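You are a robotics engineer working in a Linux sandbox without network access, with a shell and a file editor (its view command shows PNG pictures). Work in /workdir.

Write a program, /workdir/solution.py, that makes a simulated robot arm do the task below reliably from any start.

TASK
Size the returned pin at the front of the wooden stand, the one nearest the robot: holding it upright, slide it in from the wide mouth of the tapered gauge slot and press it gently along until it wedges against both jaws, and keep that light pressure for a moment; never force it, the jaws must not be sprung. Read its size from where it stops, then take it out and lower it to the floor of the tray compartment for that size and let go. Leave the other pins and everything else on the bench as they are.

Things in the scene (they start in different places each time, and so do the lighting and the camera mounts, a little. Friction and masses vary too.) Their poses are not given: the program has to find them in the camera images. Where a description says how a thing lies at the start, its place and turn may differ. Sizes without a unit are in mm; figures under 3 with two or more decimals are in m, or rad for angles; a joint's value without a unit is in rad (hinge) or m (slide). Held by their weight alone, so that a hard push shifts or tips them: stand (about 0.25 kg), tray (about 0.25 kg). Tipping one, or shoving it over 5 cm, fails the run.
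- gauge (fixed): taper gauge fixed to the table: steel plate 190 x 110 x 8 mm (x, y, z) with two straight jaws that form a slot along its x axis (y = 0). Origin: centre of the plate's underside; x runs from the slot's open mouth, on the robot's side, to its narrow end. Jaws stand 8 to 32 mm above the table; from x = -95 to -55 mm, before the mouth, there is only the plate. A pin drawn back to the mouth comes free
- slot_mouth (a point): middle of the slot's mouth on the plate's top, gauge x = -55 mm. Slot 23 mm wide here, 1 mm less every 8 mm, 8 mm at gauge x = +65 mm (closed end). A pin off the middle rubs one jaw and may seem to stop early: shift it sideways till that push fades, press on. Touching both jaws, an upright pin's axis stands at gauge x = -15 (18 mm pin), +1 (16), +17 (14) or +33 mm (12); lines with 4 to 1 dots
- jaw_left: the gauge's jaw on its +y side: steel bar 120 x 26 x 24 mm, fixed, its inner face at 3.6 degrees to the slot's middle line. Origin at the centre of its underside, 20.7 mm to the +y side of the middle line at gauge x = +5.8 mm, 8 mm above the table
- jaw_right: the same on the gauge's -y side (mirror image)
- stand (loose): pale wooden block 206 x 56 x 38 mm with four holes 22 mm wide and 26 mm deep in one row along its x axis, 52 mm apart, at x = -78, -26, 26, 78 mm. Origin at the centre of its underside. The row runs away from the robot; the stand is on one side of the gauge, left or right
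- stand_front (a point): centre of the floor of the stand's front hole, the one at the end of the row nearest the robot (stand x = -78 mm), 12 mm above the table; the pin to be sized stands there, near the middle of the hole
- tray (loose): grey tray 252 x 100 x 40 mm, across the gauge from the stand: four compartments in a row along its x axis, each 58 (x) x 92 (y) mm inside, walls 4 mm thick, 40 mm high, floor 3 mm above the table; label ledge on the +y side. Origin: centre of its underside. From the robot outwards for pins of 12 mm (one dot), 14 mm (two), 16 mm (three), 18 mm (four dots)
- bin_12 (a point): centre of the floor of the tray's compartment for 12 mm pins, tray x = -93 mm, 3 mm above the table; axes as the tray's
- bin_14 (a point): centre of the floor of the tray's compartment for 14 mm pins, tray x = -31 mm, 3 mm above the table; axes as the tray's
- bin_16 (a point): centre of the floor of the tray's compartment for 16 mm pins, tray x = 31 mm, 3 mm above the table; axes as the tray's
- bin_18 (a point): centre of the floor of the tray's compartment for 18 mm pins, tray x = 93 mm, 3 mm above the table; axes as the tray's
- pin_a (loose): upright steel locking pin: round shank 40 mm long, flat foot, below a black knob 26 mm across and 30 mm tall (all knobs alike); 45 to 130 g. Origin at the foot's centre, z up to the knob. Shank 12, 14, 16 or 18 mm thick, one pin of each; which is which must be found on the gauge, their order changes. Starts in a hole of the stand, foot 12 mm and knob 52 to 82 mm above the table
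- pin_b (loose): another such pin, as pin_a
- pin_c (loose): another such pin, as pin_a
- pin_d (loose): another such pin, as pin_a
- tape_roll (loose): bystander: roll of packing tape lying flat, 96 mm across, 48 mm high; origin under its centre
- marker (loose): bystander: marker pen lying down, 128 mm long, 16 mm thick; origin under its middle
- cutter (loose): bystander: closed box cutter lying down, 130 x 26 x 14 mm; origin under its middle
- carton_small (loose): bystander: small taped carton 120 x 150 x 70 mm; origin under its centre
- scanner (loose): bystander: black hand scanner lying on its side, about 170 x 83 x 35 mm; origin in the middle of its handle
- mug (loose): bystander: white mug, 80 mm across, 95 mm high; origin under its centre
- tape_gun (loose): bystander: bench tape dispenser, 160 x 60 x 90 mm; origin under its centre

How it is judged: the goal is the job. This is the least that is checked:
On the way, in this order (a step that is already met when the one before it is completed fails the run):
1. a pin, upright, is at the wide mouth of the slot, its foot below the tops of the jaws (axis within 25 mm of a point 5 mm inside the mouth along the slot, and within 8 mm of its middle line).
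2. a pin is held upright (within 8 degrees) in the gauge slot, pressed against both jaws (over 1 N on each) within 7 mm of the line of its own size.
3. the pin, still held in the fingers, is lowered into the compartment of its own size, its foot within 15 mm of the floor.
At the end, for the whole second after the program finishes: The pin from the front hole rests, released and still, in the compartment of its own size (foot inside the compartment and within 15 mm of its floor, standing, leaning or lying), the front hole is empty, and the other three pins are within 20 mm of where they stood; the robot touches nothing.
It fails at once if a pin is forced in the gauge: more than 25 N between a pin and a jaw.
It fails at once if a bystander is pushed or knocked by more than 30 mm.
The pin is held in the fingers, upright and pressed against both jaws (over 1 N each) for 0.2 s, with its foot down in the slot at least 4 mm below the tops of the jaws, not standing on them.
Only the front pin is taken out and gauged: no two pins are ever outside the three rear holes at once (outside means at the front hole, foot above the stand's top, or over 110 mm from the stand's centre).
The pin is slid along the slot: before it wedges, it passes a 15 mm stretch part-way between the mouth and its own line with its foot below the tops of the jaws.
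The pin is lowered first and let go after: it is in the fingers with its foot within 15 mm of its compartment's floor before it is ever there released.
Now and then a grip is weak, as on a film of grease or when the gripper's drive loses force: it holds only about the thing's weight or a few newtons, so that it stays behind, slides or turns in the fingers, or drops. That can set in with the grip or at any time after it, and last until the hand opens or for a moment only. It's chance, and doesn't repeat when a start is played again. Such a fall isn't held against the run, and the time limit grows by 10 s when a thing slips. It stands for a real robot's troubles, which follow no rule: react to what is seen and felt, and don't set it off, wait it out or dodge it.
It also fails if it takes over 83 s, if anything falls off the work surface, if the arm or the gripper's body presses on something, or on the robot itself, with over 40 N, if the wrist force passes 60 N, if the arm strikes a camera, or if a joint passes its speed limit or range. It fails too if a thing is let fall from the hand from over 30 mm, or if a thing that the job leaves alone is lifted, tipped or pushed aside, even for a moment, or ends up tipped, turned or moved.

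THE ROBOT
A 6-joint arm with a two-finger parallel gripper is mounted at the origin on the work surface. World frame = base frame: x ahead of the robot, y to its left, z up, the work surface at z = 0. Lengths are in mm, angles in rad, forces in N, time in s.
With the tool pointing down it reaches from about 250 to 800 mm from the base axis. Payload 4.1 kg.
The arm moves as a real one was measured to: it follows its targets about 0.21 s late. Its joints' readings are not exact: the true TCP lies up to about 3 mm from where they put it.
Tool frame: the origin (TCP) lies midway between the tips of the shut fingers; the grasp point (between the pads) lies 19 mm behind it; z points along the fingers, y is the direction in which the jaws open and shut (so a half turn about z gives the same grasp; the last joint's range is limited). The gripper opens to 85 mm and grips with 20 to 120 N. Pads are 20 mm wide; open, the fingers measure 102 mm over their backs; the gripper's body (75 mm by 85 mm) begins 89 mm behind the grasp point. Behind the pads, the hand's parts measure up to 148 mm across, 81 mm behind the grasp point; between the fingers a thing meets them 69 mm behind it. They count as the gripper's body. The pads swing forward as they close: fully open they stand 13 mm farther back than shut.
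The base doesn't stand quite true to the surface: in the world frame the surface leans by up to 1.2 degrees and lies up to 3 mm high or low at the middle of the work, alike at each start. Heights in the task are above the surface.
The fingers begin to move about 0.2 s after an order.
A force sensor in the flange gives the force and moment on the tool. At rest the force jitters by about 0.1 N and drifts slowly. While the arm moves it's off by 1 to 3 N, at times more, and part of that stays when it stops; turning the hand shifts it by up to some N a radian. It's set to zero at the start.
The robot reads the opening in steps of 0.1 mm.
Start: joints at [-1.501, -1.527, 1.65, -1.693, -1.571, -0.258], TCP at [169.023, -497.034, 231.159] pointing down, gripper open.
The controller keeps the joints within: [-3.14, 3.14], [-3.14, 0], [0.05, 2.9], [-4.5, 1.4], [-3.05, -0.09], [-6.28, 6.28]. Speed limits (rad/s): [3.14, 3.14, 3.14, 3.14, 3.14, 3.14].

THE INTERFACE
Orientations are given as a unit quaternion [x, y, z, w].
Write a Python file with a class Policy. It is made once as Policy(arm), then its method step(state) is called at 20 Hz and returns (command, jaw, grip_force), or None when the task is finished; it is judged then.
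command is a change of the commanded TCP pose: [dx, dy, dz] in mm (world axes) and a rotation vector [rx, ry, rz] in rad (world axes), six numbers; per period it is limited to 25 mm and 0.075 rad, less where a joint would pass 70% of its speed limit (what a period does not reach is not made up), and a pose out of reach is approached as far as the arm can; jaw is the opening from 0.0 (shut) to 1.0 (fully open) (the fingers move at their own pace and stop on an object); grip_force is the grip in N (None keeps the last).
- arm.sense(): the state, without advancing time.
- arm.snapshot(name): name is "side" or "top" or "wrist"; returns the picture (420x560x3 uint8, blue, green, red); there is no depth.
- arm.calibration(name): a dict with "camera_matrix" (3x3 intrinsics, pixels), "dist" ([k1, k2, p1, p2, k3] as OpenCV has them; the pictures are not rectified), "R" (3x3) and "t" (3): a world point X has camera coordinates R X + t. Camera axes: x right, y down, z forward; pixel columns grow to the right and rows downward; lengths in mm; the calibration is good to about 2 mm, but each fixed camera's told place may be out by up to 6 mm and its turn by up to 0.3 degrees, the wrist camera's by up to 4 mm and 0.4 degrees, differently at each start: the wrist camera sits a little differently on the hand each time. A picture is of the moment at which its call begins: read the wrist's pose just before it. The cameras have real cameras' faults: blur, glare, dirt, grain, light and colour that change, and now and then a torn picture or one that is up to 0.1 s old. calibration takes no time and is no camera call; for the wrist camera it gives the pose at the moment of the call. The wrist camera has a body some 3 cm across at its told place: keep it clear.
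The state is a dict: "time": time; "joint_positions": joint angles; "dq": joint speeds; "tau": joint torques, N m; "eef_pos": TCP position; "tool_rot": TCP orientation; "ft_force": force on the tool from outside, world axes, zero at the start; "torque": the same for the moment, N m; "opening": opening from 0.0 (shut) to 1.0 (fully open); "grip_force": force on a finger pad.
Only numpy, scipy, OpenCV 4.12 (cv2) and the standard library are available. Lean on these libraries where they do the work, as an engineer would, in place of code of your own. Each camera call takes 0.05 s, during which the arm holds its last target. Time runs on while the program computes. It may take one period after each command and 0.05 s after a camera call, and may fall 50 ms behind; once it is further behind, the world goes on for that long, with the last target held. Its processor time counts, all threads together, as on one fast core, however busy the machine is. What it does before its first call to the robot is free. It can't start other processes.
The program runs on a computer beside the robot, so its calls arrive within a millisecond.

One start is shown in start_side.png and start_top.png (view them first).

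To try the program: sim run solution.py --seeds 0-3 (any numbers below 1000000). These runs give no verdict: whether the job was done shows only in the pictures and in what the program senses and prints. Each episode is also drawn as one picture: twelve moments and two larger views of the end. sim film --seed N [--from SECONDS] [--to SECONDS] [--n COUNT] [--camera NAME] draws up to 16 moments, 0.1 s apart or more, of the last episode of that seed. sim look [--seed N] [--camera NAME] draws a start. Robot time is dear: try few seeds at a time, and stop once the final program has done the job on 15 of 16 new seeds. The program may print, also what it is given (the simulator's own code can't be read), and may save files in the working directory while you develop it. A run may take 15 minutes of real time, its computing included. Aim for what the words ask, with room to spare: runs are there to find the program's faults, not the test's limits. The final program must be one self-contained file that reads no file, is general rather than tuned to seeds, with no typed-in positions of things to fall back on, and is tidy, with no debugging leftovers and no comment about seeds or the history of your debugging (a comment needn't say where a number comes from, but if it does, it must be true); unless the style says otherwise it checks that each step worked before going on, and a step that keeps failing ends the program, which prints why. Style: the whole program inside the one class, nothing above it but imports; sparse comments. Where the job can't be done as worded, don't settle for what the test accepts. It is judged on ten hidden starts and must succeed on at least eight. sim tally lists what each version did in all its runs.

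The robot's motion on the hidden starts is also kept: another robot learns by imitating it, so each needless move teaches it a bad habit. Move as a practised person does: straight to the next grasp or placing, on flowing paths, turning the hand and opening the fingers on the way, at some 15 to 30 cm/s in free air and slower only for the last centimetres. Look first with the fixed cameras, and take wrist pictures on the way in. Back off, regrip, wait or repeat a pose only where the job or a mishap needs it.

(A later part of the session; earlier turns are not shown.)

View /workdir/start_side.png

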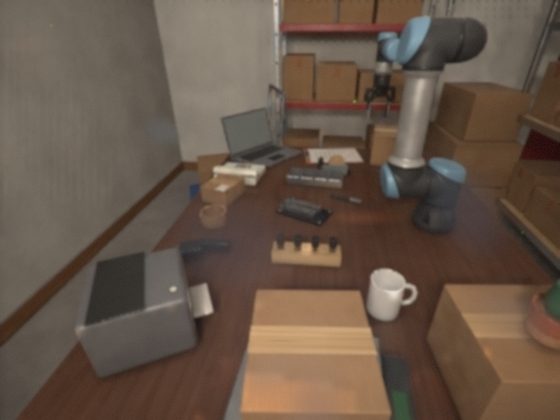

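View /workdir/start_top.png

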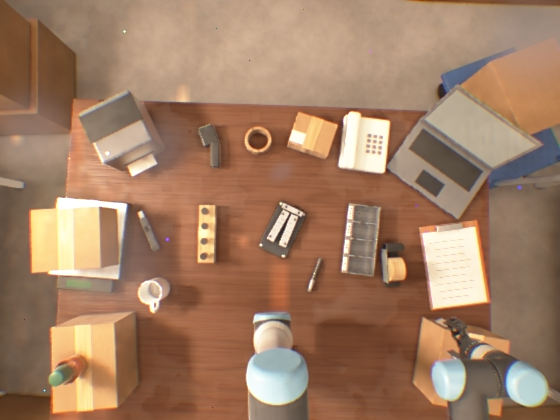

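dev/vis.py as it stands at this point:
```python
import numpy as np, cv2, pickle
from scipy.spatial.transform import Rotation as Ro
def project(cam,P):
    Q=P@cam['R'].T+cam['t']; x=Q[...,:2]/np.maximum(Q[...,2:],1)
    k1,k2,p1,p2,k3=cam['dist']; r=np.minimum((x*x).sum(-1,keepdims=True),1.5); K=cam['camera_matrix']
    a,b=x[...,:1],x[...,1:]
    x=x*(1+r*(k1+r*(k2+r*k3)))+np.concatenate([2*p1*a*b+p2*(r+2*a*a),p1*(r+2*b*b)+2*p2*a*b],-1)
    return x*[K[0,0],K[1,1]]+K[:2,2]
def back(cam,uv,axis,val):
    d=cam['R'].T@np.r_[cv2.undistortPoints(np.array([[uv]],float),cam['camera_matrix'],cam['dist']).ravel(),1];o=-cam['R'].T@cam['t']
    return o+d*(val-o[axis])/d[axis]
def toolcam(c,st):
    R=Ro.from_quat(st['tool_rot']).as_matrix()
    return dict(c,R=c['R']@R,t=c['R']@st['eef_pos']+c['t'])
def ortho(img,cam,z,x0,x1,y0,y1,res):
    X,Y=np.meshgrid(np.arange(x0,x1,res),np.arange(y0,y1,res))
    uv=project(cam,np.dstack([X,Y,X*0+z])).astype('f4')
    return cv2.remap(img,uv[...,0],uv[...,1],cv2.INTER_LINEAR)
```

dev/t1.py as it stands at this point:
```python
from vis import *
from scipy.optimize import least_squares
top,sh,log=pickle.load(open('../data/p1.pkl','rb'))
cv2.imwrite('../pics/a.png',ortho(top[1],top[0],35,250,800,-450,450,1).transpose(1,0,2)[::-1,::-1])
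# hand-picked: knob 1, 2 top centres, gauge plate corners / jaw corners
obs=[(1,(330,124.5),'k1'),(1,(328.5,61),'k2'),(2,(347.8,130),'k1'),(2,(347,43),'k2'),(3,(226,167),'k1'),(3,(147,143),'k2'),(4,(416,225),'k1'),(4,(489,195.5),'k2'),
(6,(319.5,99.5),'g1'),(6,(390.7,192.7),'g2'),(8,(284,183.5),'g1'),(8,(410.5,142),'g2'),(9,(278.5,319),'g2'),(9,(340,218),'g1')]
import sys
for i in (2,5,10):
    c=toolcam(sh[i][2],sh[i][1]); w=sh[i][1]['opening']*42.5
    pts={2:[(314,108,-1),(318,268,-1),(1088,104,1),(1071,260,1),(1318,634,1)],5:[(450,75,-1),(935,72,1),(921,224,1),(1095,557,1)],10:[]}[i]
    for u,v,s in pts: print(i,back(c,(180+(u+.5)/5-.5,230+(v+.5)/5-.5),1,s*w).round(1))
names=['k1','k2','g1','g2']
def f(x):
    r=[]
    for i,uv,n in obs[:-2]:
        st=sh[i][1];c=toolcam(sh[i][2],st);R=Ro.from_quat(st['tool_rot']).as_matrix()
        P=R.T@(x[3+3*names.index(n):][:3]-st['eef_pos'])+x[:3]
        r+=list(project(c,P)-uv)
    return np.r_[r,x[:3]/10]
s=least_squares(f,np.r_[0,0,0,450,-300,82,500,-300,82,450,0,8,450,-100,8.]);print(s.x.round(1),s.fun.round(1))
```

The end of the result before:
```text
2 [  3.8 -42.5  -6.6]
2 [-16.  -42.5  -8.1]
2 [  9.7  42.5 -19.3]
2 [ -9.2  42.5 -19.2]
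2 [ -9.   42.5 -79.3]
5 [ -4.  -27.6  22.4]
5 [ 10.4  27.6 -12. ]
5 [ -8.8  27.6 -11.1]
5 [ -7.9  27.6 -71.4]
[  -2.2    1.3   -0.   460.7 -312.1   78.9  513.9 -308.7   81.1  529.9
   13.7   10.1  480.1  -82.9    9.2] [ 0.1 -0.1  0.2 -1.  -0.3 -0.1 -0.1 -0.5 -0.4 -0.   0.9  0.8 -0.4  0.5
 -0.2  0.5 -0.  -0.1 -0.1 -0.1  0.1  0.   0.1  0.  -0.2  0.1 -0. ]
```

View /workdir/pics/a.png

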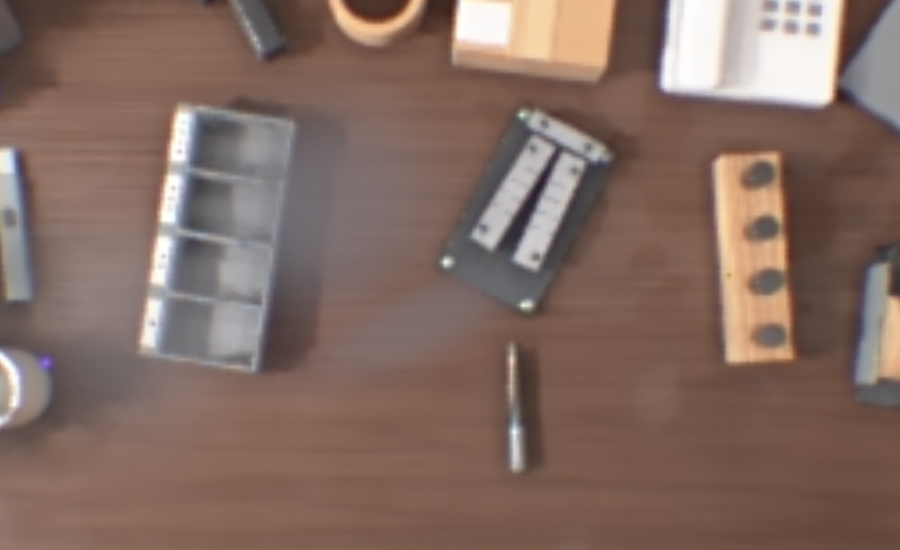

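```bash
cd /workdir/dev; cat > eye.py <<'E'
import cv2
import numpy as np
from scipy.spatial.transform import Rotation


class Policy:
    # ---- edge models: rows of point (3), tangent (3), polarity (+1: brighter on the left) ----

    @staticmethod
    def outline(corners, polarity, closed=True, step=4.0):
        corners = np.array(corners, float)
        rows = []
        for a, b in zip(corners if closed else corners[:-1], np.roll(corners, -1, 0)):
            length = np.linalg.norm(b - a)
            n = max(int(length / step), 1)
            rows += [np.r_[a + (b - a) * (i + 0.5) / n, (b - a) / length, polarity] for i in range(n)]
        return np.array(rows)

    def rectangle(self, x0, x1, y0, y1, z, polarity, step=4.0):
        return self.outline([(x0, y0, z), (x1, y0, z), (x1, y1, z), (x0, y1, z)], polarity, step=step)

    @staticmethod
    def ring(x, radius, z, polarity, n=24):
        a = np.arange(n) * 2 * np.pi / n
        c, s, one = np.cos(a), np.sin(a), np.ones(n)
        return np.c_[x + radius * c, radius * s, z * one, -s, c, 0 * one, polarity * one]

    def build_models(self):
        jaw = np.array([(-55, 11.5, 32), (65, 4, 32), (66.6, 29.95, 32), (-53.4, 37.45, 32)])
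        gauge = [self.outline(jaw, 1), self.outline(jaw[::-1] * (1, -1, 1), 1),
                 self.rectangle(-95, 95, -55, 55, 8, 0, 6)]
        stand = [self.rectangle(-103, 103, -28, 28, 38, 1)]
        stand += [self.ring(x, 13, 82, -1) for x in (-78, -26, 26, 78)]
        tray = [self.rectangle(-126, 126, -50, 66, 40, 1, 7)]
        tray += [self.rectangle(x - 29, x + 29, -46, 46, 40, -1, 7) for x in (-93, -31, 31, 93)]
        pads = []
        for y in (-42.5, 42.5):
            pads.append(self.outline([(10, y, -60), (10, y, -13), (-10, y, -13), (-10, y, -60)], 0, False, 2))
            back = y + np.sign(y) * 6.5
            pads.append(self.outline([(10, y, -13), (10, back, -13), (10, back, -45)], 0, False, 2))
        return {name: np.vstack(parts) for name, parts in
                dict(gauge=gauge, stand=stand, tray=tray, pads=pads).items()}

    # ---- vision ----

    @staticmethod
    def project(cam, points):
        q = points @ cam["R"].T + cam["t"]
        x = q[..., :2] / np.maximum(q[..., 2:], 1)
        k1, k2, p1, p2, k3 = cam["dist"]
        a, b = x[..., :1], x[..., 1:]
        r = np.minimum(a * a + b * b, 1.5)
        x = x * (1 + r * (k1 + r * (k2 + r * k3))) + np.concatenate(
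            [2 * p1 * a * b + p2 * (r + 2 * a * a), p1 * (r + 2 * b * b) + 2 * p2 * a * b], -1)
        return x * np.diag(cam["camera_matrix"])[:2] + cam["camera_matrix"][:2, 2]

    @staticmethod
    def sample(image, uv):
        return cv2.remap(image, uv.astype(np.float32), None, cv2.INTER_LINEAR, borderMode=cv2.BORDER_REPLICATE)

    @staticmethod
    def turn(yaw):
        return Rotation.from_euler("z", yaw).as_matrix()

    def search(self, image, cam, model, yaws, lo=(230, -480), hi=(800, 480), cell=3.0):
        """Best place and turn of a model on the bench, by correlating edge directions."""
        xs, ys = (np.arange(a, b, cell) for a, b in zip(lo, hi))
        grid = np.dstack(np.meshgrid(xs, ys, indexing="ij"))
        grey = np.log(cv2.cvtColor(image, cv2.COLOR_BGR2GRAY).astype(np.float32) + 20)
        model = model[model[:, 6] != 0]
        fields = {}
        for z in np.unique(model[:, 2]):
            flat = self.sample(grey, self.project(cam, np.dstack([grid, np.full(grid.shape[:2], z)])))
            flat = cv2.GaussianBlur(flat, (0, 0), 0.7)
            g = np.dstack(np.gradient(flat))
            fields[z] = g / (np.linalg.norm(g, axis=2, keepdims=True) + 0.04)
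        best = (-1.0, None, None)
        for yaw in yaws:
            R = self.turn(yaw)
            cells = np.rint(model[:, :3] @ R[:2].T / cell).astype(int)
            normals = (np.cross((0, 0, 1), model[:, 3:6]) @ R[:2].T) * model[:, 6:] / len(model)
            corner = cells.min(0)
            score = 0
            for z, field in fields.items():
                kernel = np.zeros((*(cells.max(0) - corner + 1), 2), np.float32)
                level = model[:, 2] == z
                np.add.at(kernel, tuple((cells[level] - corner).T), normals[level])
                score = score + cv2.matchTemplate(field, kernel, cv2.TM_CCORR)
            _, peak, _, (j, i) = cv2.minMaxLoc(score)
            if peak > best[0]:
                best = (peak, R, np.r_[lo + cell * ((i, j) - corner), 0.0])
        return best

    def edge_strength(self, image, uv, normals, polarity):
        step = self.sample(image, uv + 0.7 * normals[:, None]) - self.sample(image, uv - 0.7 * normals[:, None])
        right_way = step.sum(2) * polarity[:, None] >= 0
        return np.sqrt((step * step).mean(2)) * right_way

    def fit(self, image, cam, model, R, p, sigma, span=0.0, hidden=None):
        """Refine a pose on the picture's edges. sigma: prior spread of place (mm) and turn (rad);
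        span: half width (mm) of a first sweep in x and y. Returns the share of edges met, R, p."""
        def edges(R, p):
            points = model[:, :3] @ R.T + p
            uv = self.project(cam, points)
            along = self.project(cam, points + model[:, 3:6] @ R.T) - uv
            normals = along[:, ::-1] * (1, -1) / (np.linalg.norm(along, axis=1, keepdims=True) + 1e-9)
            shift = np.stack([self.project(cam, points + e) - uv for e in np.eye(3)], 1)
            return points, uv, normals, shift

        uv = edges(R, p)[1]
        seen = ((uv > 6) & (uv < (554, 414))).all(1)
        if hidden is not None:
            seen &= ~hidden(uv)
        model = model[seen]
        if len(model) < 14:
            return 0.0, R, p
        if span:
            _, uv, normals, shift = edges(R, p)
            axis = np.linspace(-span, span, 25)
            moves = np.dstack(np.meshgrid(axis, axis)).reshape(-1, 2)
            strength = self.edge_strength(image, uv[:, None] + moves @ shift[:, :2], normals, model[:, 6])
            p = p + np.r_[moves[(strength / (strength + 10)).sum(0).argmax()], 0]
        prior, total = 1 / np.square(sigma), np.zeros(6)
        index = np.arange(len(model))
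        for reach in (5, 4, 3, 2, 2):
            points, uv, normals, shift = edges(R, p)
            offsets = np.arange(-reach, reach + 0.1, 0.5)
            strength = self.edge_strength(image, uv[:, None] + offsets[:, None] * normals[:, None],
                                          normals, model[:, 6])
            k = (strength * np.exp(-0.5 * (offsets / reach) ** 2))[:, 1:-1].argmax(1) + 1
            a, b, c = (strength[index, k + d] for d in (-1, 0, 1))
            error = offsets[k] + np.clip(0.25 * (c - a) / np.maximum(2 * b - a - c, 1e-3), -0.5, 0.5)
            J = np.einsum("nij,nj->ni", shift, normals)
            J = np.c_[J, np.cross(points - p, J)]
            d = np.zeros(6)
            for _ in range(3):
                w = b * b / (b * b + 100) / (1 + ((error - J @ d) / (0.3 * reach)) ** 2)
                d = np.linalg.solve(J.T * w @ J + np.diag(prior), J.T * w @ error - prior * total)
            total += d
            R, p = Rotation.from_rotvec(d[3:]).as_matrix() @ R, p + d[:3]
        return float(np.mean((np.abs(error - J @ d) < 1) & (b > 5))), R, p

    @staticmethod
    def behind_hand(uv):
        return (uv[:, 1] > 300) | ((uv[:, 1] > 210) & (np.abs(uv[:, 0] - 325) < 105))
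E
cat > t2.py <<'E'
from vis import *
from eye import Policy
import time,glob
cv2.setNumThreads(1)
P=Policy();M=P.build_models()
top,sh,log=pickle.load(open('../data/p1.pkl','rb'))
prep=lambda im:cv2.GaussianBlur(im.astype('f4'),(0,0),0.8)
def draw(im,cam,m,R,p,f=2):
    for u in P.project(cam,m[:,:3]@R.T+p): cv2.circle(im,tuple(np.rint((u+.5)*f-.5).astype(int).tolist()),1,(0,0,255),-1)
tops=[top]+[(d['top'][0],d['top'][1][0]) for d in [pickle.load(open(f,'rb')) for f in sorted(glob.glob('../data/p0*'))]]+[(top[0],cv2.imread(f'../pics/look_{i}.png')) for i in range(1,5)]
for k,(c,im) in enumerate(tops):
    for n,y in (('gauge',48),('stand',24),('tray',24)):
        t=time.time();s,R,p=P.search(im,c,M[n],np.radians(np.arange(-y,y+1,4)));t=time.time()-t
        q,R2,p2=P.fit(prep(im),c,M[n],R,p,[5,5,.1,1e-4,1e-4,.1])
        print(k,n,round(s,2),p,round(q,2),p2.round(1),np.degrees(np.arctan2(R2[1,0],R2[0,0])).round(1),round(t,3))
        if k==0: globals()[n]=(R2,p2)
out=[]
for i in range(10):
    if i==5: continue
    c=toolcam(sh[i][2],sh[i][1]);t=time.time()
    q,R,p=P.fit(prep(sh[i][3]),c,M['pads'],np.eye(3),np.zeros(3),[4,4,3,.004,.004,.004],6);print(i,round(q,2),p.round(2),Ro.from_matrix(R).as_rotvec().round(4),time.time()-t)
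    if i==2:
        im=cv2.resize(sh[i][3],None,fx=5,fy=5);draw(im,c,M['pads'],R,p,5);cv2.imwrite('../pics/a.png',im[1150:1850,900:2500]);off=p
for i,n in ((1,'stand'),(2,'stand'),(3,'stand'),(4,'stand'),(6,'gauge'),(7,'gauge'),(8,'gauge'),(9,'gauge'),(10,'tray')):
    c=dict(sh[i][2]);c['t']=c['t']+c['R']@Ro.from_quat(sh[i][1]['tool_rot']).apply(off)
    q,R,p=P.fit(prep(sh[i][3]),c,M[n],*globals()[n],[9,9,4,.02,.02,.05],15,P.behind_hand)
    print(i,n,round(q,2),p.round(1),Ro.from_matrix(R).as_euler('ZYX',degrees=True).round(2))
    im=cv2.resize(sh[i][3],None,fx=2,fy=2);draw(im,c,M[n],R,p);out.append(im)
cv2.imwrite('../pics/b.png',np.vstack([np.hstack([out[0],out[2]]),np.hstack([out[4],out[8]])]))
E
python3 t2.py
```

View /workdir/pics/a.png

View /workdir/pics/b.png

```text
0 gauge 0.84 [593. -78.   0.] 0.83 [592.5 -79.   -0. ] -28.0 0.106
0 stand 0.6 [ 542. -303.    0.] 0.55 [ 540.6 -301.9    0. ] 2.8 0.111
0 tray 0.47 [560. 225.   0.] 0.69 [560.2 225.1   0. ] -8.6 0.046
1 gauge 0.8 [497.  36.   0.] 0.93 [497.5  36.2  -0. ] 25.7 0.104
1 stand 0.59 [ 455. -282.    0.] 0.62 [ 455.1 -280.8    0. ] -1.0 0.116
1 tray 0.64 [443. 267.   0.] 0.8 [441.  267.7   0. ] 0.6 0.05
2 gauge 0.84 [593. -78.   0.] 0.83 [592.5 -79.   -0. ] -28.0 0.105
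2 stand 0.6 [ 542. -303.    0.] 0.55 [ 540.6 -301.9    0. ] 2.8 0.109
2 tray 0.47 [560. 225.   0.] 0.69 [560.2 225.1   0. ] -8.6 0.046
3 gauge 0.83 [572.  15.   0.] 0.84 [570.4  13.9  -0. ] -25.0 0.101
3 stand 0.69 [ 521. -222.    0.] 0.72 [ 523. -223.   -0.] -8.8 0.109
3 tray 0.44 [557. 303.   0.] 0.75 [556.  301.7   0. ] -7.5 0.045
4 gauge 0.81 [503.  63.   0.] 0.89 [502.2  63.6  -0. ] 2.7 0.103
4 stand 0.77 [ 491. -195.    0.] 0.75 [ 490.6 -196.7   -0. ] -7.7 0.112
4 tray 0.41 [470. 342.   0.] 0.66 [470.7 340.   -0. ] -1.2 0.047
5 gauge 0.8 [611.  27.   0.] 0.76 [609.   29.2  -0. ] -25.4 0.102
5 stand 0.69 [ 557. -225.    0.] 0.73 [ 558.6 -226.7   -0. ] -8.3 0.117
5 tray 0.36 [554. 282.   0.] 0.65 [555.1 281.4  -0. ] -2.1 0.048
6 gauge 0.8 [641. 123.   0.] 0.87 [639.6 124.    0. ] -12.6 0.104
6 stand 0.55 [551. 360.   0.] 0.7 [550.9 358.5   0. ] -7.9 0.106
6 tray 0.46 [ 554. -132.    0.] 0.69 [ 551.8 -135.6   -0. ] -4.4 0.045
0 0.63 [-0.54  0.86 -4.82] [ 0.0009 -0.0024 -0.0034] 0.009614706039428711
1 0.61 [-0.64  1.14 -4.67] [ 0.0001 -0.0024 -0.0034] 0.009391069412231445
2 0.69 [-0.36  1.17 -4.24] [ 0.0004 -0.0019 -0.0045] 0.009382963180541992
3 0.67 [-0.11  1.16 -3.45] [ 0.0022 -0.001  -0.0043] 0.010138511657714844
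4 0.89 [-0.6   0.92 -5.3 ] [ 0.0013 -0.0023 -0.0011] 0.009521722793579102
6 0.77 [-0.09  1.07 -5.36] [ 0.0011 -0.0005 -0.004 ] 0.009508371353149414
7 0.77 [ 0.05  0.97 -2.44] [ 0.0023  0.0003 -0.0042] 0.0092315673828125
8 0.71 [-0.51  1.25 -4.83] [ 0.0009 -0.0014 -0.0037] 0.009148359298706055
9 0.81 [-0.37  0.74 -4.48] [ 0.0001 -0.0025 -0.0039] 0.009254693984985352
1 stand 0.77 [ 538.8 -302.3   11. ] [ 4.34 -1.41  0.36]
2 stand 0.69 [ 539.3 -302.    10.9] [ 4.39 -1.95  0.16]
3 stand 0.64 [ 539.  -305.7    3.6] [ 4.13 -1.35  0.95]
4 stand 0.41 [ 5.352e+02 -2.951e+02  5.000e-01] [ 4.04  0.3  -0.05]
6 gauge 0.95 [587.6 -79.9  -4.7] [-27.41  -0.47   0.25]
7 gauge 0.97 [587.7 -80.1  -3.9] [-27.36  -0.42   0.23]
8 gauge 0.95 [588.4 -77.3  -1.2] [-27.49  -1.06   0.88]
9 gauge 0.93 [584.9 -79.2   0. ] [-2.755e+01  1.000e-02  1.000e-02]
10 tray 0.75 [551.6 223.7   2.3] [-8.44  0.59  1.01]
```

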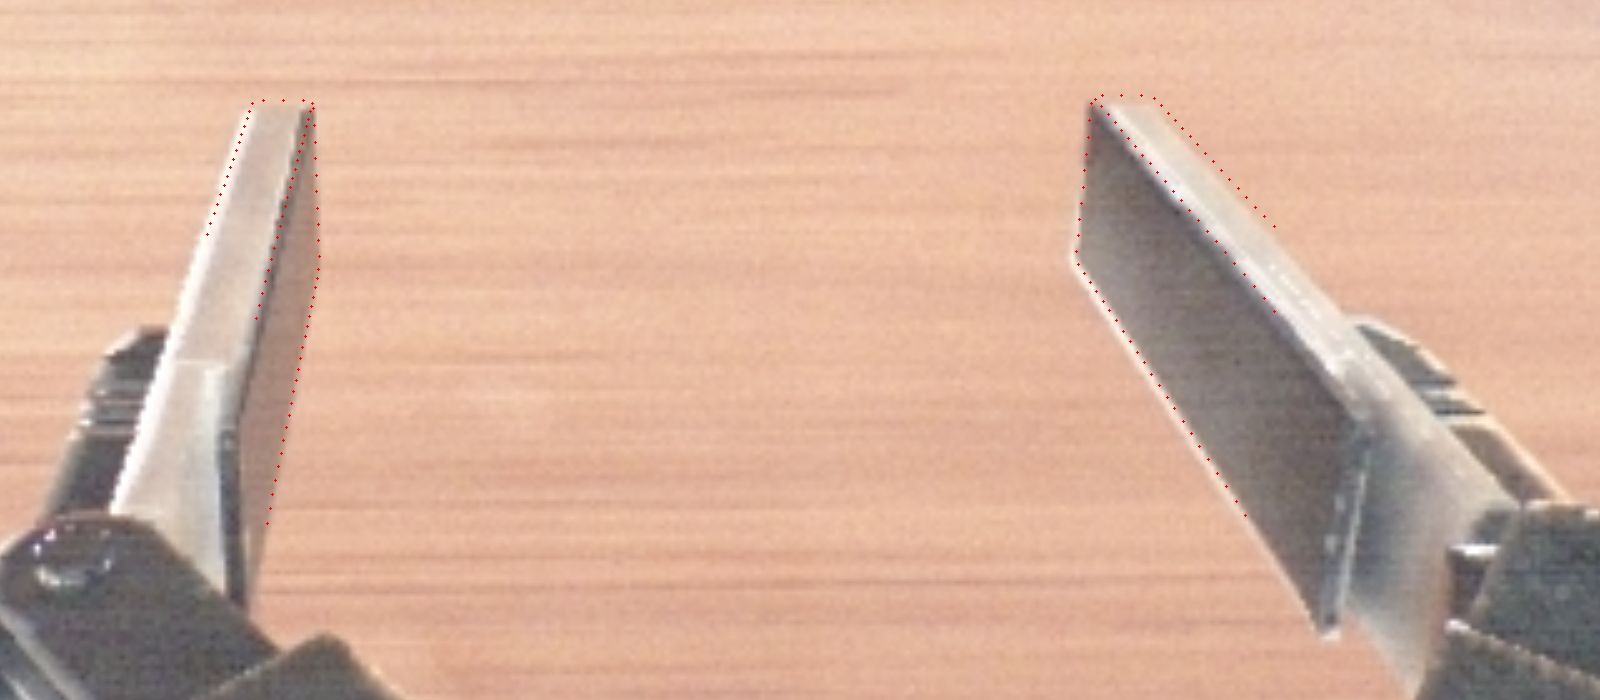

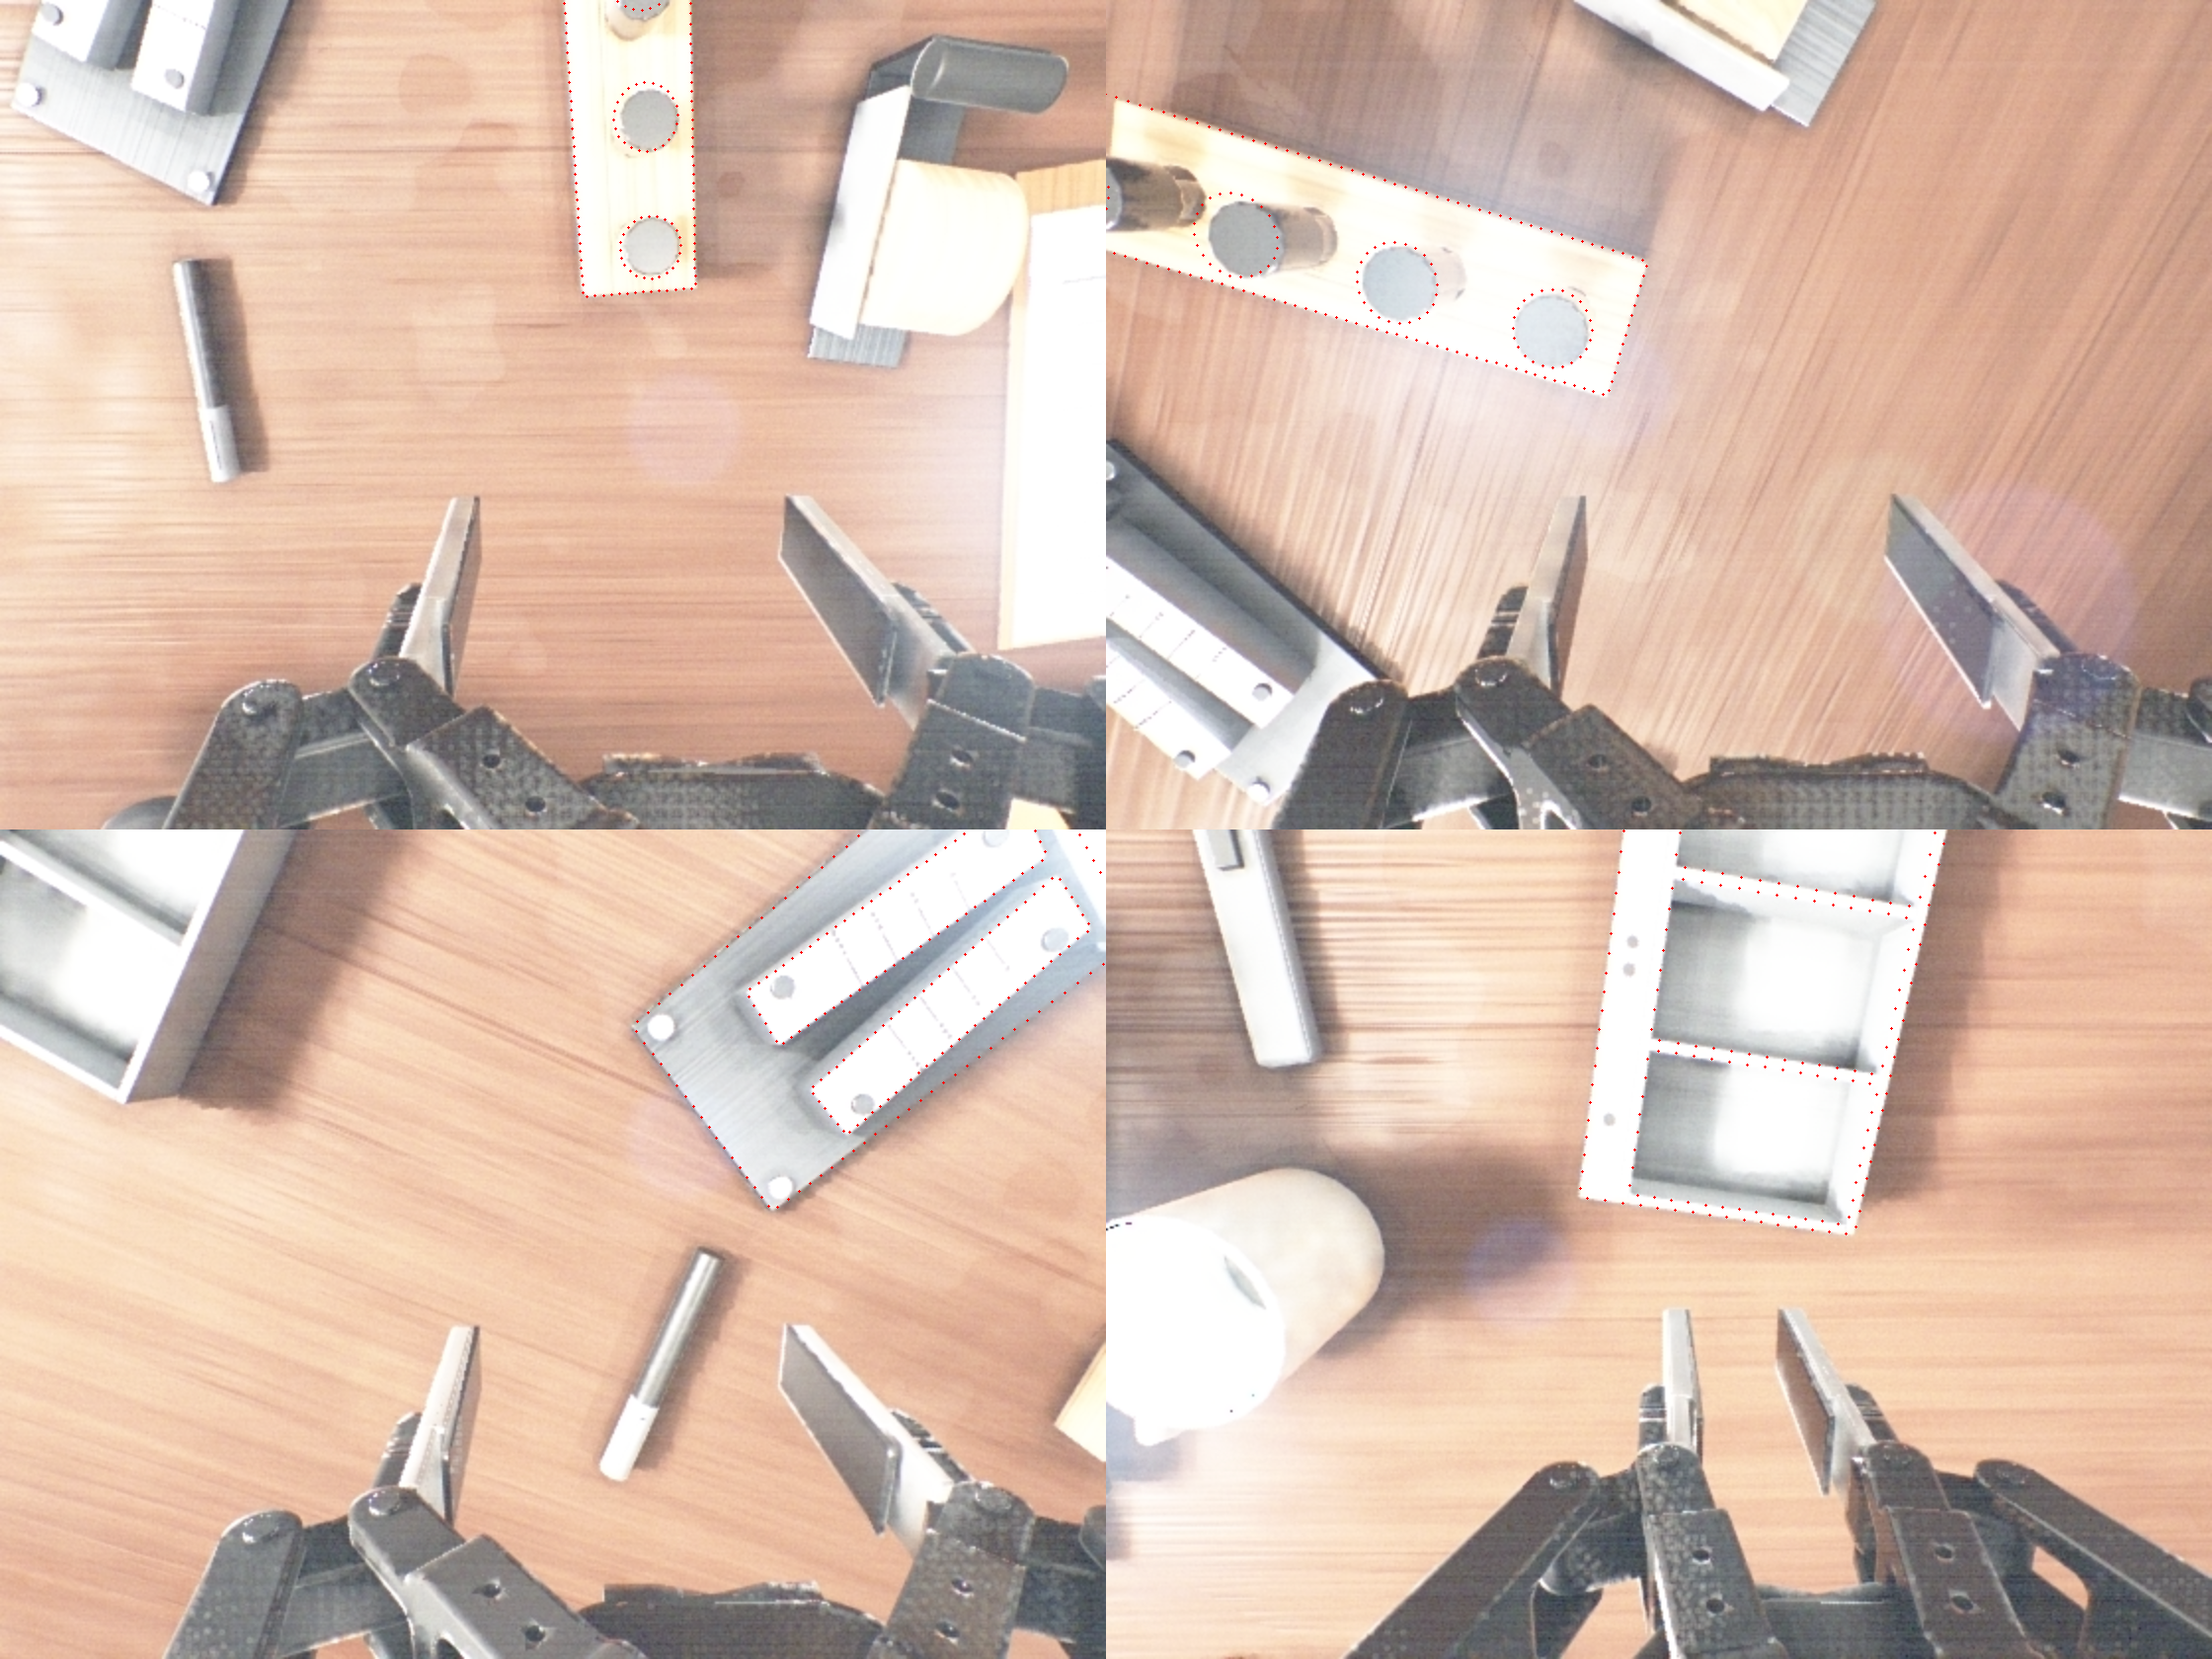

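```bash
cd /workdir/dev; python3 - <<'E'
s=open('eye.py').read()
s=s.replace('''    # ---- edge models: rows of point (3), tangent (3), polarity (+1: brighter on the left) ----
''','''    # ---- edge models ----
    # A row is a point, its tangent, a polarity (+1: brighter on the left, 0: either) and a facing
    # (+1: counts only if the side face on its right is towards the camera, -1: only if away, 0: always).
''')
s=s.replace("def outline(corners, polarity, closed=True, step=4.0):","def outline(corners, polarity, step=4.0, facing=0, closed=True):")
s=s.replace("(b - a) / length, polarity]","(b - a) / length, polarity, facing]")
s=s.replace("z, polarity, step=4.0):\n        return self.outline([(x0, y0, z), (x1, y0, z), (x1, y1, z), (x0, y1, z)], polarity, step=step)","z, *style):\n        return self.outline([(x0, y0, z), (x1, y0, z), (x1, y1, z), (x0, y1, z)], *style)")
s=s.replace("polarity * one]","polarity * one, 0 * one]")
s=s.replace("stand = [self.rectangle(-103, 103, -28, 28, 38, 1)]","stand = [self.rectangle(-103, 103, -28, 28, 38, 1, 4, -1), self.rectangle(-103, 103, -28, 28, 0, 0, 8, 1)]")
s=s.replace("0, False, 2)","0, 2, closed=False)").replace("(-42.5, 42.5)","(-43, 43)").replace("* 6.5","* 6")
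s=s.replace("* model[:, 6:] /","* model[:, 6:7] /")
s=s.replace('''        uv = edges(R, p)[1]
        seen = ((uv > 6) & (uv < (554, 414))).all(1)
''','''        points, uv = edges(R, p)[:2]
        sides = np.cross(model[:, 3:6], (0, 0, 1)) @ R.T
        seen = model[:, 7] * ((-cam["R"].T @ cam["t"] - points) * sides).sum(1) >= 0
        seen &= ((uv > 6) & (uv < (554, 414))).all(1)
''')
open('eye.py','w').write(s)
E
python3 t2.py | tail -18
cat > body1.py <<'E'

    def __init__(self, arm):
        cv2.setNumThreads(1)
        self.models = self.build_models()
        self.arm = arm
        self.jaw, self.force = 1.0, 70.0
        self.glides = []
        self.mount = np.zeros(3)
        self.poses = {}
        self.job = self.run()
        self.sent = None

    def step(self, state):
        self.state = state
        if self.sent is None:
            x = Rotation.from_quat(state["tool_rot"]).apply((1, 0, 0))
            self.goal = np.r_[state["eef_pos"], np.arctan2(x[1], x[0]), 0, 0]
            self.sent = state["eef_pos"].copy(), Rotation.from_quat(state["tool_rot"])
        try:
            next(self.job)
        except StopIteration:
            return None
        now = self.now() + 0.05
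        self.glides = [g for g in self.glides if now < g[1] + g[2] + g[3]]
        target = self.goal - sum(d * (1 - self.progress(now - t, c, r)) for d, t, c, r in self.glides)
        move = target[:3] - self.sent[0]
        spin = (self.attitude(target) * self.sent[1].inv()).as_rotvec()
        move *= min(1, 24 / (np.linalg.norm(move) + 1e-9))
        spin *= min(1, 0.07 / (np.linalg.norm(spin) + 1e-9))
        self.sent = self.sent[0] + move, Rotation.from_rotvec(spin) * self.sent[1]
        return np.r_[move, spin], self.jaw, self.force

    def now(self):
        return self.arm.sense()["time"]

    @staticmethod
    def attitude(pose):
        return Rotation.from_rotvec((pose[4], pose[5], 0)) * Rotation.from_euler("xz", (np.pi, pose[3]))

    @staticmethod
    def progress(t, cruise, ramp):
        def rise(t):
            u = np.clip(t / ramp, 0, 1)
            return ramp * (u ** 3 - u ** 4 / 2) + max(t - ramp, 0)
        return (rise(t) - rise(t - cruise)) / cruise

    def glide(self, place, yaw=None, speed=260.0, ramp=0.45, at=0.0):
        goal = np.r_[place, self.goal[3] if yaw is None else yaw, 0, 0]
        d = goal - self.goal
        cruise = max(np.linalg.norm(d[:3]) / speed, np.linalg.norm(d[3:]) / 0.9, ramp * 0.7)
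        start = max(at, self.now())
        self.glides.append((d, start, cruise, ramp))
        self.goal = goal
        return start + cruise + ramp

    def until(self, t):
        while self.now() < t:
            yield

    def wrist(self):
        state, cam = self.arm.sense(), dict(self.arm.calibration("wrist"))
        image = cv2.GaussianBlur(self.arm.snapshot("wrist").astype(np.float32), (0, 0), 0.8)
        R = Rotation.from_quat(state["tool_rot"]).as_matrix()
        cam["t"] = cam["t"] + cam["R"] @ R @ self.mount
        hand = dict(cam, R=cam["R"] @ R, t=cam["t"] + cam["R"] @ state["eef_pos"])
        return image, cam, hand

    def look(self, name, span):
        image, cam, hand = self.wrist()
        q, R, p = self.fit(image, cam, self.models[name], *self.poses[name], [9, 9, 3, .01, .01, .05], span, self.behind_hand)
        print(f"{self.now():.2f}", name, round(q, 2), p.round(1), Rotation.from_matrix(R).as_euler("ZYX", degrees=True).round(1))
        if q > 0.5:
            self.poses[name] = R, p
        return image, cam, q

    def at(self, name, point):
        R, p = self.poses[name]
        return p + R @ point

    def yaw(self, name):
        R = self.poses[name][0]
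        return np.arctan2(R[1, 0], R[0, 0])

    def run(self):
        cam, image = self.arm.calibration("top"), self.arm.snapshot("top")
        smooth = cv2.GaussianBlur(image.astype(np.float32), (0, 0), 0.8)
        for name, limit in (("gauge", 48), ("stand", 24), ("tray", 24)):
            s, R, p = self.search(image, cam, self.models[name], np.radians(np.arange(-limit, limit + 1, 4)))
            q, R, p = self.fit(smooth, cam, self.models[name], R, p, [5, 5, .1, 1e-4, 1e-4, .1])
            self.poses[name] = R, p
            print(name, s, q, p)
        end = self.glide(self.at("stand", (-78, 0, 125)), self.yaw("stand"))
        offs = []
        for _ in range(4):
            image, _, hand = self.wrist()
            q, R, p = self.fit(image, hand, self.models["pads"], np.eye(3), np.zeros(3), [4, 4, 1, 1e-4, 1e-4, .002], 6)
            print("pads", q, p.round(2))
            offs.append(p)
            for _ in range(3):
                yield
        self.mount = np.median(offs, 0)
        self.jaw = 0.65
        yield from self.until(end - 0.4)
        while self.now() < end + 0.1:
            self.look("stand", 16)
            yield
            yield
        self.glide(self.at("stand", (-78, 0, 125)), self.yaw("stand"))
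        end = self.glide(self.at("stand", (-78, 0, 50)), speed=120)
        while self.now() < end + 0.3:
            image, cam, q = self.look("stand", 0)
            q, _, p = self.fit(image, cam, self.ring(0, 12.5, 70, 0, 40), self.poses["stand"][0], self.at("stand", (-78, 0, 12)), [3, 3, .5, 1e-4, 1e-4, 1e-4], 4)
            print("  knob", q, p.round(1), self.state["eef_pos"].round(1))
            if q > 0.5:
                self.glide(p + (0, 0, 38), ramp=0.2)
            yield
            yield
        self.jaw = 0.0
        yield from self.until(self.now() + 1.0)
        self.wrist()
        end = self.glide(self.goal[:3] + (0, 0, 48), speed=150, ramp=0.35)
        above = self.at("gauge", (-74, 0, 98))
        end = self.glide(above, self.yaw("gauge"), at=end - 0.25)
        yield from self.until(end - 0.9)
        while self.now() < end + 0.1:
            self.look("gauge", 16)
            yield
            yield
        end = self.glide(self.at("gauge", (-74, 0, 53)), self.yaw("gauge"), speed=120)
        while self.now() < end + 0.3:
            self.look("gauge", 0)
            yield
            yield
        yield from self.until(self.glide(self.at("gauge", (-70, 0, 53)), self.yaw("gauge")) + 0.3)
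        R = self.poses["gauge"][0]
        zero = self.state["ft_force"].copy()
        while True:
            f = R.T @ (self.state["ft_force"] - zero)
            x = R.T @ (self.state["eef_pos"] - self.poses["gauge"][1])
            if np.linalg.norm(f) > 5 or x[0] > 42:
                break
            self.goal[:3] += R[:, 0] * 0.05 * (20 if x[0] < -40 else 4)
            yield
        yield from self.until(self.now() + 1.0)
        self.wrist()
        for d in ((0, .03, 0), (0, -.03, 0), (0, -.03, 0), (0, .03, 0)):
            for _ in range(8):
                self.goal[:3] += R @ d
                yield
        size = int(np.argmin(np.abs(np.array([33, 17, 1, -15]) - x[0])))
        print("stop", x, size)
        yield from self.until(self.glide(self.goal[:3] - R[:, 0] * 15, speed=40))
        end = self.glide(self.goal[:3] + (0, 0, 48), speed=150, ramp=0.35)
        end = self.glide(self.at("tray", (-93 + 62 * size, 0, 98)), self.yaw("tray"), at=end - 0.25)
        yield from self.until(end - 0.9)
        while self.now() < end + 0.1:
            self.look("tray", 16)
            yield
            yield
        yield from self.until(self.glide(self.at("tray", (-93 + 62 * size, 0, 50)), speed=120) + 0.3)
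        zero = self.state["ft_force"].copy()
        for _ in range(60):
            if self.state["ft_force"][2] - zero[2] > 3:
                break
            self.goal[2] -= 0.3
            yield
        print("down", self.state["eef_pos"], self.at("tray", (-93 + 62 * size, 0, 41)))
        yield from self.until(self.now() + 0.5)
        self.jaw = 0.6
        yield from self.until(self.now() + 0.6)
        yield from self.until(self.glide(self.goal[:3] + (0, 0, 70)) + 0.2)
        self.wrist()
E
cat > wrap.py <<'E'

import pickle as _pk
_Base=Policy
class _Arm:
    def __init__(s,a): s.a=a; s.shots=[]
    def sense(s): return s.a.sense()
    def calibration(s,n): return s.a.calibration(n)
    def snapshot(s,n):
        st,c=s.a.sense(),s.a.calibration(n); im=s.a.snapshot(n); s.shots.append((n,st,c,im)); return im
class Policy(_Base):
    def __init__(s,arm):
        s._log=[]; super().__init__(_Arm(arm))
    def step(s,st):
        try: r=super().step(st)
        except Exception:
            import traceback; print(traceback.format_exc()); r=None
        s._log.append(dict(st,cmd=s.sent[0].copy(),jaw=s.jaw,poses=dict(s.poses)))
        if r is None or st['time']>80:
            key='%s_%d'%(TAG,abs(s.arm.shots[0][2]['t'].sum()*100)); print('log',key)
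            _pk.dump((s.arm.shots,s._log,s.mount),open('/workdir/data/%s.pkl'%key,'wb'))
        return r
E
(cat eye.py body1.py; echo "TAG='a'"; cat wrap.py) > v1.py; cd ..; sim run dev/v1.py --seeds 1-2
```

```text
0 0.73 [-0.87  0.6  -4.3 ] [ 0.0023 -0.0022 -0.004 ] 0.012531757354736328
1 0.86 [-1.67  1.5  -2.66] [ 0.001  -0.0025 -0.0033] 0.011981010437011719
2 0.87 [-1.5   1.48 -2.32] [ 0.0014 -0.0025 -0.0039] 0.01138162612915039
3 0.73 [-1.19  1.47 -1.59] [ 0.0029 -0.0013 -0.0034] 0.01221919059753418
4 0.76 [-0.97  0.88 -4.35] [ 0.0015 -0.001  -0.0004] 0.012093544006347656
6 0.75 [-1.15  1.36 -3.4 ] [ 0.0012 -0.0011 -0.0038] 0.012152433395385742
7 0.72 [-0.94  1.23 -0.43] [ 0.0022  0.0001 -0.0037] 0.012466192245483398
8 0.81 [-1.27  1.45 -2.86] [ 0.0002 -0.0012 -0.0043] 0.012230634689331055
9 0.77 [-0.91  0.8  -3.25] [ 0.0019 -0.0013 -0.0033] 0.012146949768066406
1 stand 0.89 [ 538.5 -303.9    2.9] [ 4.1  -0.43  1.02]
2 stand 0.83 [ 5.384e+02 -3.048e+02  2.000e-01] [ 4.11 -0.52  0.55]
3 stand 0.86 [ 538.5 -304.3   -2.1] [ 4.15 -0.13  1.  ]
4 stand 0.6 [ 535.7 -304.6    1.6] [ 4.17 -0.1   0.36]
6 gauge 0.97 [588.6 -79.3  -2.9] [-27.42  -0.47   0.17]
7 gauge 0.99 [588.6 -79.6  -2.4] [-27.39  -0.33   0.14]
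8 gauge 0.95 [ 5.894e+02 -7.780e+01  5.000e-01] [-27.47  -0.99   0.95]
9 gauge 0.0 [592.5 -79.   -0. ] [-28.  -0.   0.]
10 tray 0.75 [552.7 224.    4.1] [-8.45  0.61  0.97]
seed 1: ran (28.72 s, 0.32 s of it while the program computed)
  peaks (forces smoothed over 0.04 s; joint_speed as a share of its limit): {'wrist_N': 14.08, 'joint_speed': 0.31}
  printed:
    gauge 0.8046945929527283 0.9256198347107438 [ 4.97506770e+02  3.61997635e+01 -2.06674253e-03]
    stand 0.5937013030052185 0.92 [ 4.54996064e+02 -2.83004151e+02  8.55592639e-04]
    tray 0.6416423916816711 0.8014705882352942 [4.40990195e+02 2.67723791e+02 1.18255185e-03]
    pads 0.7333333333333333 [-0.55 -2.44 -1.24]
    pads 0.7066666666666667 [-0.68 -2.43 -1.34]
    pads 0.7066666666666667 [-0.51 -2.56 -0.97]
    pads 0.76 [-0.43 -2.5  -1.03]
    1.87 stand 0.87 [ 459.  -289.    -2.3] [-1.3  0.1  1.9]
    2.02 stand 0.87 [ 4.591e+02 -2.897e+02 -1.000e-01] [-1.2 -0.   2. ]
    2.17 stand 0.79 [ 459.1 -290.4    2.5] [-1.3 -0.1  1.5]
    2.32 stand 0.83 [ 459.3 -290.6    1.9] [-1.3 -0.2  1.2]
    2.47 stand 0.88 [ 4.593e+02 -2.910e+02 -1.000e-01] [-1.3 -0.2  1. ]
      knob 0.85 [ 382.4 -289.1   11.6] [ 375.9 -282.3  125.5]
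    2.62 stand 0.89 [ 4.594e+02 -2.910e+02 -1.000e-01] [-1.3 -0.2  1. ]
      knob 0.875 [ 382.5 -289.2   11.6] [ 376.7 -281.5  125.1]
    2.77 stand 0.88 [ 459.4 -290.9    0. ] [-1.3 -0.2  1. ]
      knob 0.875 [ 382.5 -289.1   11.7] [ 377.3 -281.5  123.6]
    2.92 stand 0.88 [ 4.593e+02 -2.908e+02  1.000e-01] [-1.4 -0.2  1. ]
      knob 0.9 [ 382.5 -289.    11.8] [ 378.7 -282.7  116.5]
    3.07 stand 0.84 [ 459.4 -290.8    0.9] [-1.4 -0.2  0.8]
      knob 0.875 [ 382.8 -289.2   12.6] [ 380.4 -285.5  103.7]
    3.22 stand 0.81 [ 459.4 -290.9    0.8] [-1.4 -0.2  0.8]
      knob 0.9 [ 382.9 -289.3   12.5] [ 381.7 -288.    87.5]
    3.37 stand 0.82 [ 459.4 -290.9    0.7] [-1.4 -0.2  0.8]
      knob 0.9 [ 382.9 -289.2   12.5] [ 382.3 -289.    71.1]
    3.52 stand 0.79 [ 459.5 -290.9    0.6] [-1.4 -0.2  0.8]
      knob 0.8 [ 382.9 -289.2   12.3] [ 382.6 -289.2   58.9]
    3.67 stand 0.79 [ 4.598e+02 -2.910e+02  2.000e-01] [-1.4 -0.3  0.7]
      knob 0.7 [ 383.1 -289.4   11.7] [ 382.8 -289.2   53. ]
    3.82 stand 0.8 [ 459.7 -291.     0.6] [-1.3 -0.3  0.7]
      knob 0.875 [ 383.  -289.5   12.2] [ 382.8 -289.2   51.1]
    6.22 gauge 0.97 [5.011e+02 3.010e+01 1.000e-01] [25.8  0.2  0.3]
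    6.37 gauge 0.92 [5.009e+02 3.010e+01 4.000e-01] [25.8  0.3  0.4]
    6.52 gauge 0.86 [5.006e+02 3.030e+01 3.000e-01] [25.8  0.2  1.2]
    6.67 gauge 0.84 [5.006e+02 3.000e+01 3.000e-01] [25.8  0.   1.4]
    6.82 gauge 0.91 [5.006e+02 2.930e+01 3.000e-01] [25.8 -0.   1. ]
    6.97 gauge 0.93 [5.008e+02 2.860e+01 1.000e-01] [25.8 -0.2  0.4]
    7.12 gauge 0.87 [5.013e+02 2.840e+01 1.000e-01] [25.9 -0.3  0.3]
    7.27 gauge 0.85 [ 5.013e+02  2.830e+01 -3.000e-01] [25.8 -0.2  0.3]
    7.42 gauge 0.82 [501.3  28.3  -0.6] [25.8 -0.1  0.4]
    7.57 gauge 0.84 [ 5.012e+02  2.830e+01 -5.000e-01] [25.8 -0.   0.5]
    7.72 gauge 0.83 [501.4  28.2  -1.4] [26.1 -0.2  0.6]
    7.87 gauge 0.81 [501.2  28.5  -1. ] [25.8 -0.1  0.7]
    8.02 gauge 0.73 [501.3  28.5  -0.7] [25.8 -0.   0.7]
    8.17 gauge 0.77 [501.5  28.6  -1.1] [25.9 -0.   0.8]
    8.32 gauge 0.93 [508.5  31.9  -3. ] [25.7 -0.2  0.9]
    stop [-12.39151589   0.43411578  52.71073964] 3
    21.72 tray 0.84 [443.2 257.4   5.3] [0.7 0.1 0. ]
    21.87 tray 0.81 [443.4 257.5   6. ] [0.8 0.1 0.3]
    22.02 tray 0.86 [443.4 257.6   6.3] [0.8 0.2 0.4]
    22.17 tray 0.62 [443.8 258.8   4.1] [ 0.5 -0.4  0.9]
    22.32 tray 0.82 [443.4 258.7   4.5] [ 0.7 -0.2  1. ]
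    22.47 tray 0.86 [443.4 258.5   4.4] [ 0.7 -0.2  1. ]
    22.62 tray 0.7 [443.4 258.7   4. ] [ 0.5 -0.2  0.9]
    down [536.19391253 258.81003946  47.04319087] [536.27496972 258.96623013  45.29264812]
    log a_179332
seed 2: ran (41.36 s, 0.31 s of it while the program computed)
  peaks (forces smoothed over 0.04 s; joint_speed as a share of its limit): {'wrist_N': 19.99, 'joint_speed': 0.27}
  printed:
    gauge 0.8447423577308655 0.859504132231405 [5.74207369e+02 1.59235200e+01 4.31658384e-04]
    stand 0.6683546304702759 0.9844559585492227 [ 5.30455975e+02 -2.28208616e+02  1.57093394e-03]
    tray 0.4320233464241028 0.7610294117647058 [5.51038795e+02 3.09348903e+02 2.87231869e-03]
    pads 0.6266666666666667 [-1.58  0.3  -0.56]
    pads 0.6266666666666667 [-1.57  0.34 -0.5 ]
    pads 0.64 [-1.61  0.37 -0.61]
    pads 0.7466666666666667 [-2.42  0.96 -0.96]
    2.06 stand 0.74 [ 523.2 -225.5   -2.5] [-7.4  0.6  1.9]
    2.21 stand 0.72 [ 522.7 -226.3   -1.5] [-7.5  0.9  1.4]
    2.36 stand 0.78 [ 523.  -227.3    3.1] [-7.7  0.6  1.1]
    2.51 stand 0.8 [ 523.  -227.5    2.3] [-7.7  0.5  0.6]
    2.66 stand 0.81 [ 523.4 -227.8    1.3] [-7.8  0.3  0.2]
      knob 0.95 [ 447.2 -217.6   13.8] [ 451.4 -219.6  125.7]
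    2.81 stand 0.84 [ 523.7 -228.     0.9] [-7.7  0.1  0.1]
      knob 0.9 [ 447.2 -217.8   13.1] [ 452.7 -218.3  125.1]
    2.96 stand 0.85 [ 523.8 -228.1    0.7] [-7.7  0.   0. ]
      knob 0.9 [ 447.3 -217.9   12.8] [ 453.  -218.1  123.7]
    3.11 stand 0.85 [ 523.9 -228.1    0.6] [-7.7 -0.1  0. ]
      knob 0.925 [ 447.2 -217.9   12.4] [ 452.5 -218.1  117.3]
    3.26 stand 0.82 [ 5.240e+02 -2.281e+02  4.000e-01] [-7.7 -0.2 -0. ]
      knob 0.925 [ 447.3 -217.9   12.2] [ 450.8 -218.3  104.6]
    3.41 stand 0.82 [ 5.24e+02 -2.28e+02  4.00e-01] [-7.7 -0.3 -0.1]
      knob 0.95 [ 447.1 -217.9   12.1] [ 449.  -218.4   88.5]
    3.56 stand 0.81 [ 5.242e+02 -2.280e+02  4.000e-01] [-7.7 -0.4 -0.1]
      knob 0.875 [ 447.2 -217.9   12. ] [ 447.9 -218.3   71.8]
    3.71 stand 0.78 [ 5.243e+02 -2.280e+02  4.000e-01] [-7.7 -0.5 -0.1]
      knob 0.85 [ 447.1 -217.9   11.8] [ 447.4 -218.    59. ]
    3.86 stand 0.77 [ 5.244e+02 -2.281e+02  5.000e-01] [-7.7 -0.5 -0.2]
      knob 0.75 [ 447.2 -218.    11.9] [ 447.2 -217.9   52.7]
    4.01 stand 0.77 [ 5.244e+02 -2.280e+02  4.000e-01] [-7.7 -0.5 -0.2]
      knob 0.825 [ 447.2 -218.    11.9] [ 447.1 -217.9   50.7]
    6.26 gauge 0.83 [567.7  16.3  -0.7] [-23.7  -0.2   0.2]
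    6.41 gauge 0.72 [ 5.677e+02  1.640e+01 -2.000e-01] [-23.8  -0.3   0.6]
    6.56 gauge 0.62 [ 5.674e+02  1.660e+01 -3.000e-01] [-23.9  -0.2   0.7]
    6.71 gauge 0.62 [566.8  16.7  -0. ] [-23.7   0.7   0.8]
    6.86 gauge 0.53 [565.9  16.    2.6] [-23.4   0.8   0.7]
    7.01 gauge 0.72 [565.9  16.1   2.8] [-23.8   0.5   0.3]
    7.16 gauge 0.84 [566.1  15.9   1. ] [-23.8   0.6   0.1]
    7.31 gauge 0.87 [5.661e+02 1.570e+01 3.000e-01] [-23.8   0.6  -0.1]
    7.46 gauge 0.89 [5.66e+02 1.56e+01 1.00e-01] [-23.8   0.7  -0.1]
    7.61 gauge 0.9 [566.   15.6   0. ] [-23.8   0.7  -0.2]
    7.76 gauge 0.88 [ 5.658e+02  1.550e+01 -1.000e-01] [-23.8   0.8  -0.4]
    7.91 gauge 0.87 [565.8  15.5   0. ] [-23.8   0.8  -0.5]
    8.06 gauge 0.84 [5.658e+02 1.570e+01 5.000e-01] [-23.8   0.8  -0.3]
    8.21 gauge 0.86 [5.659e+02 1.560e+01 3.000e-01] [-23.7   0.8  -0.3]
    8.36 gauge 0.86 [5.66e+02 1.57e+01 4.00e-01] [-23.7   0.8  -0.2]
    stop [35.58934002  0.27769165 52.78216285] 0
    34.16 tray 0.94 [541.8 306.4   3.9] [-6.2  0.2  0.2]
    34.31 tray 0.95 [541.5 306.5   4.2] [-6.1  0.5  0.4]
    34.46 tray 0.91 [541.4 306.5   4.4] [-6.2  0.5  0.6]
    34.61 tray 0.9 [541.3 306.5   4.5] [-6.2  0.3  1. ]
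    34.76 tray 0.87 [541.4 306.3   5. ] [-6.3 -0.   1.5]
    34.91 tray 0.89 [541.2 306.2   5.2] [-6.2 -0.   1.3]
    35.06 tray 0.99 [541.1 306.1   5.1] [-6.1  0.1  1. ]
    down [448.67645988 315.15354784  46.98298503] [448.58614936 315.31039846  46.1965584 ]
    log a_177456
seed 1 drawn, picture: /workdir/pics/film_5_1.png
seed 2 drawn, picture: /workdir/pics/film_5_2.png
2 run
```

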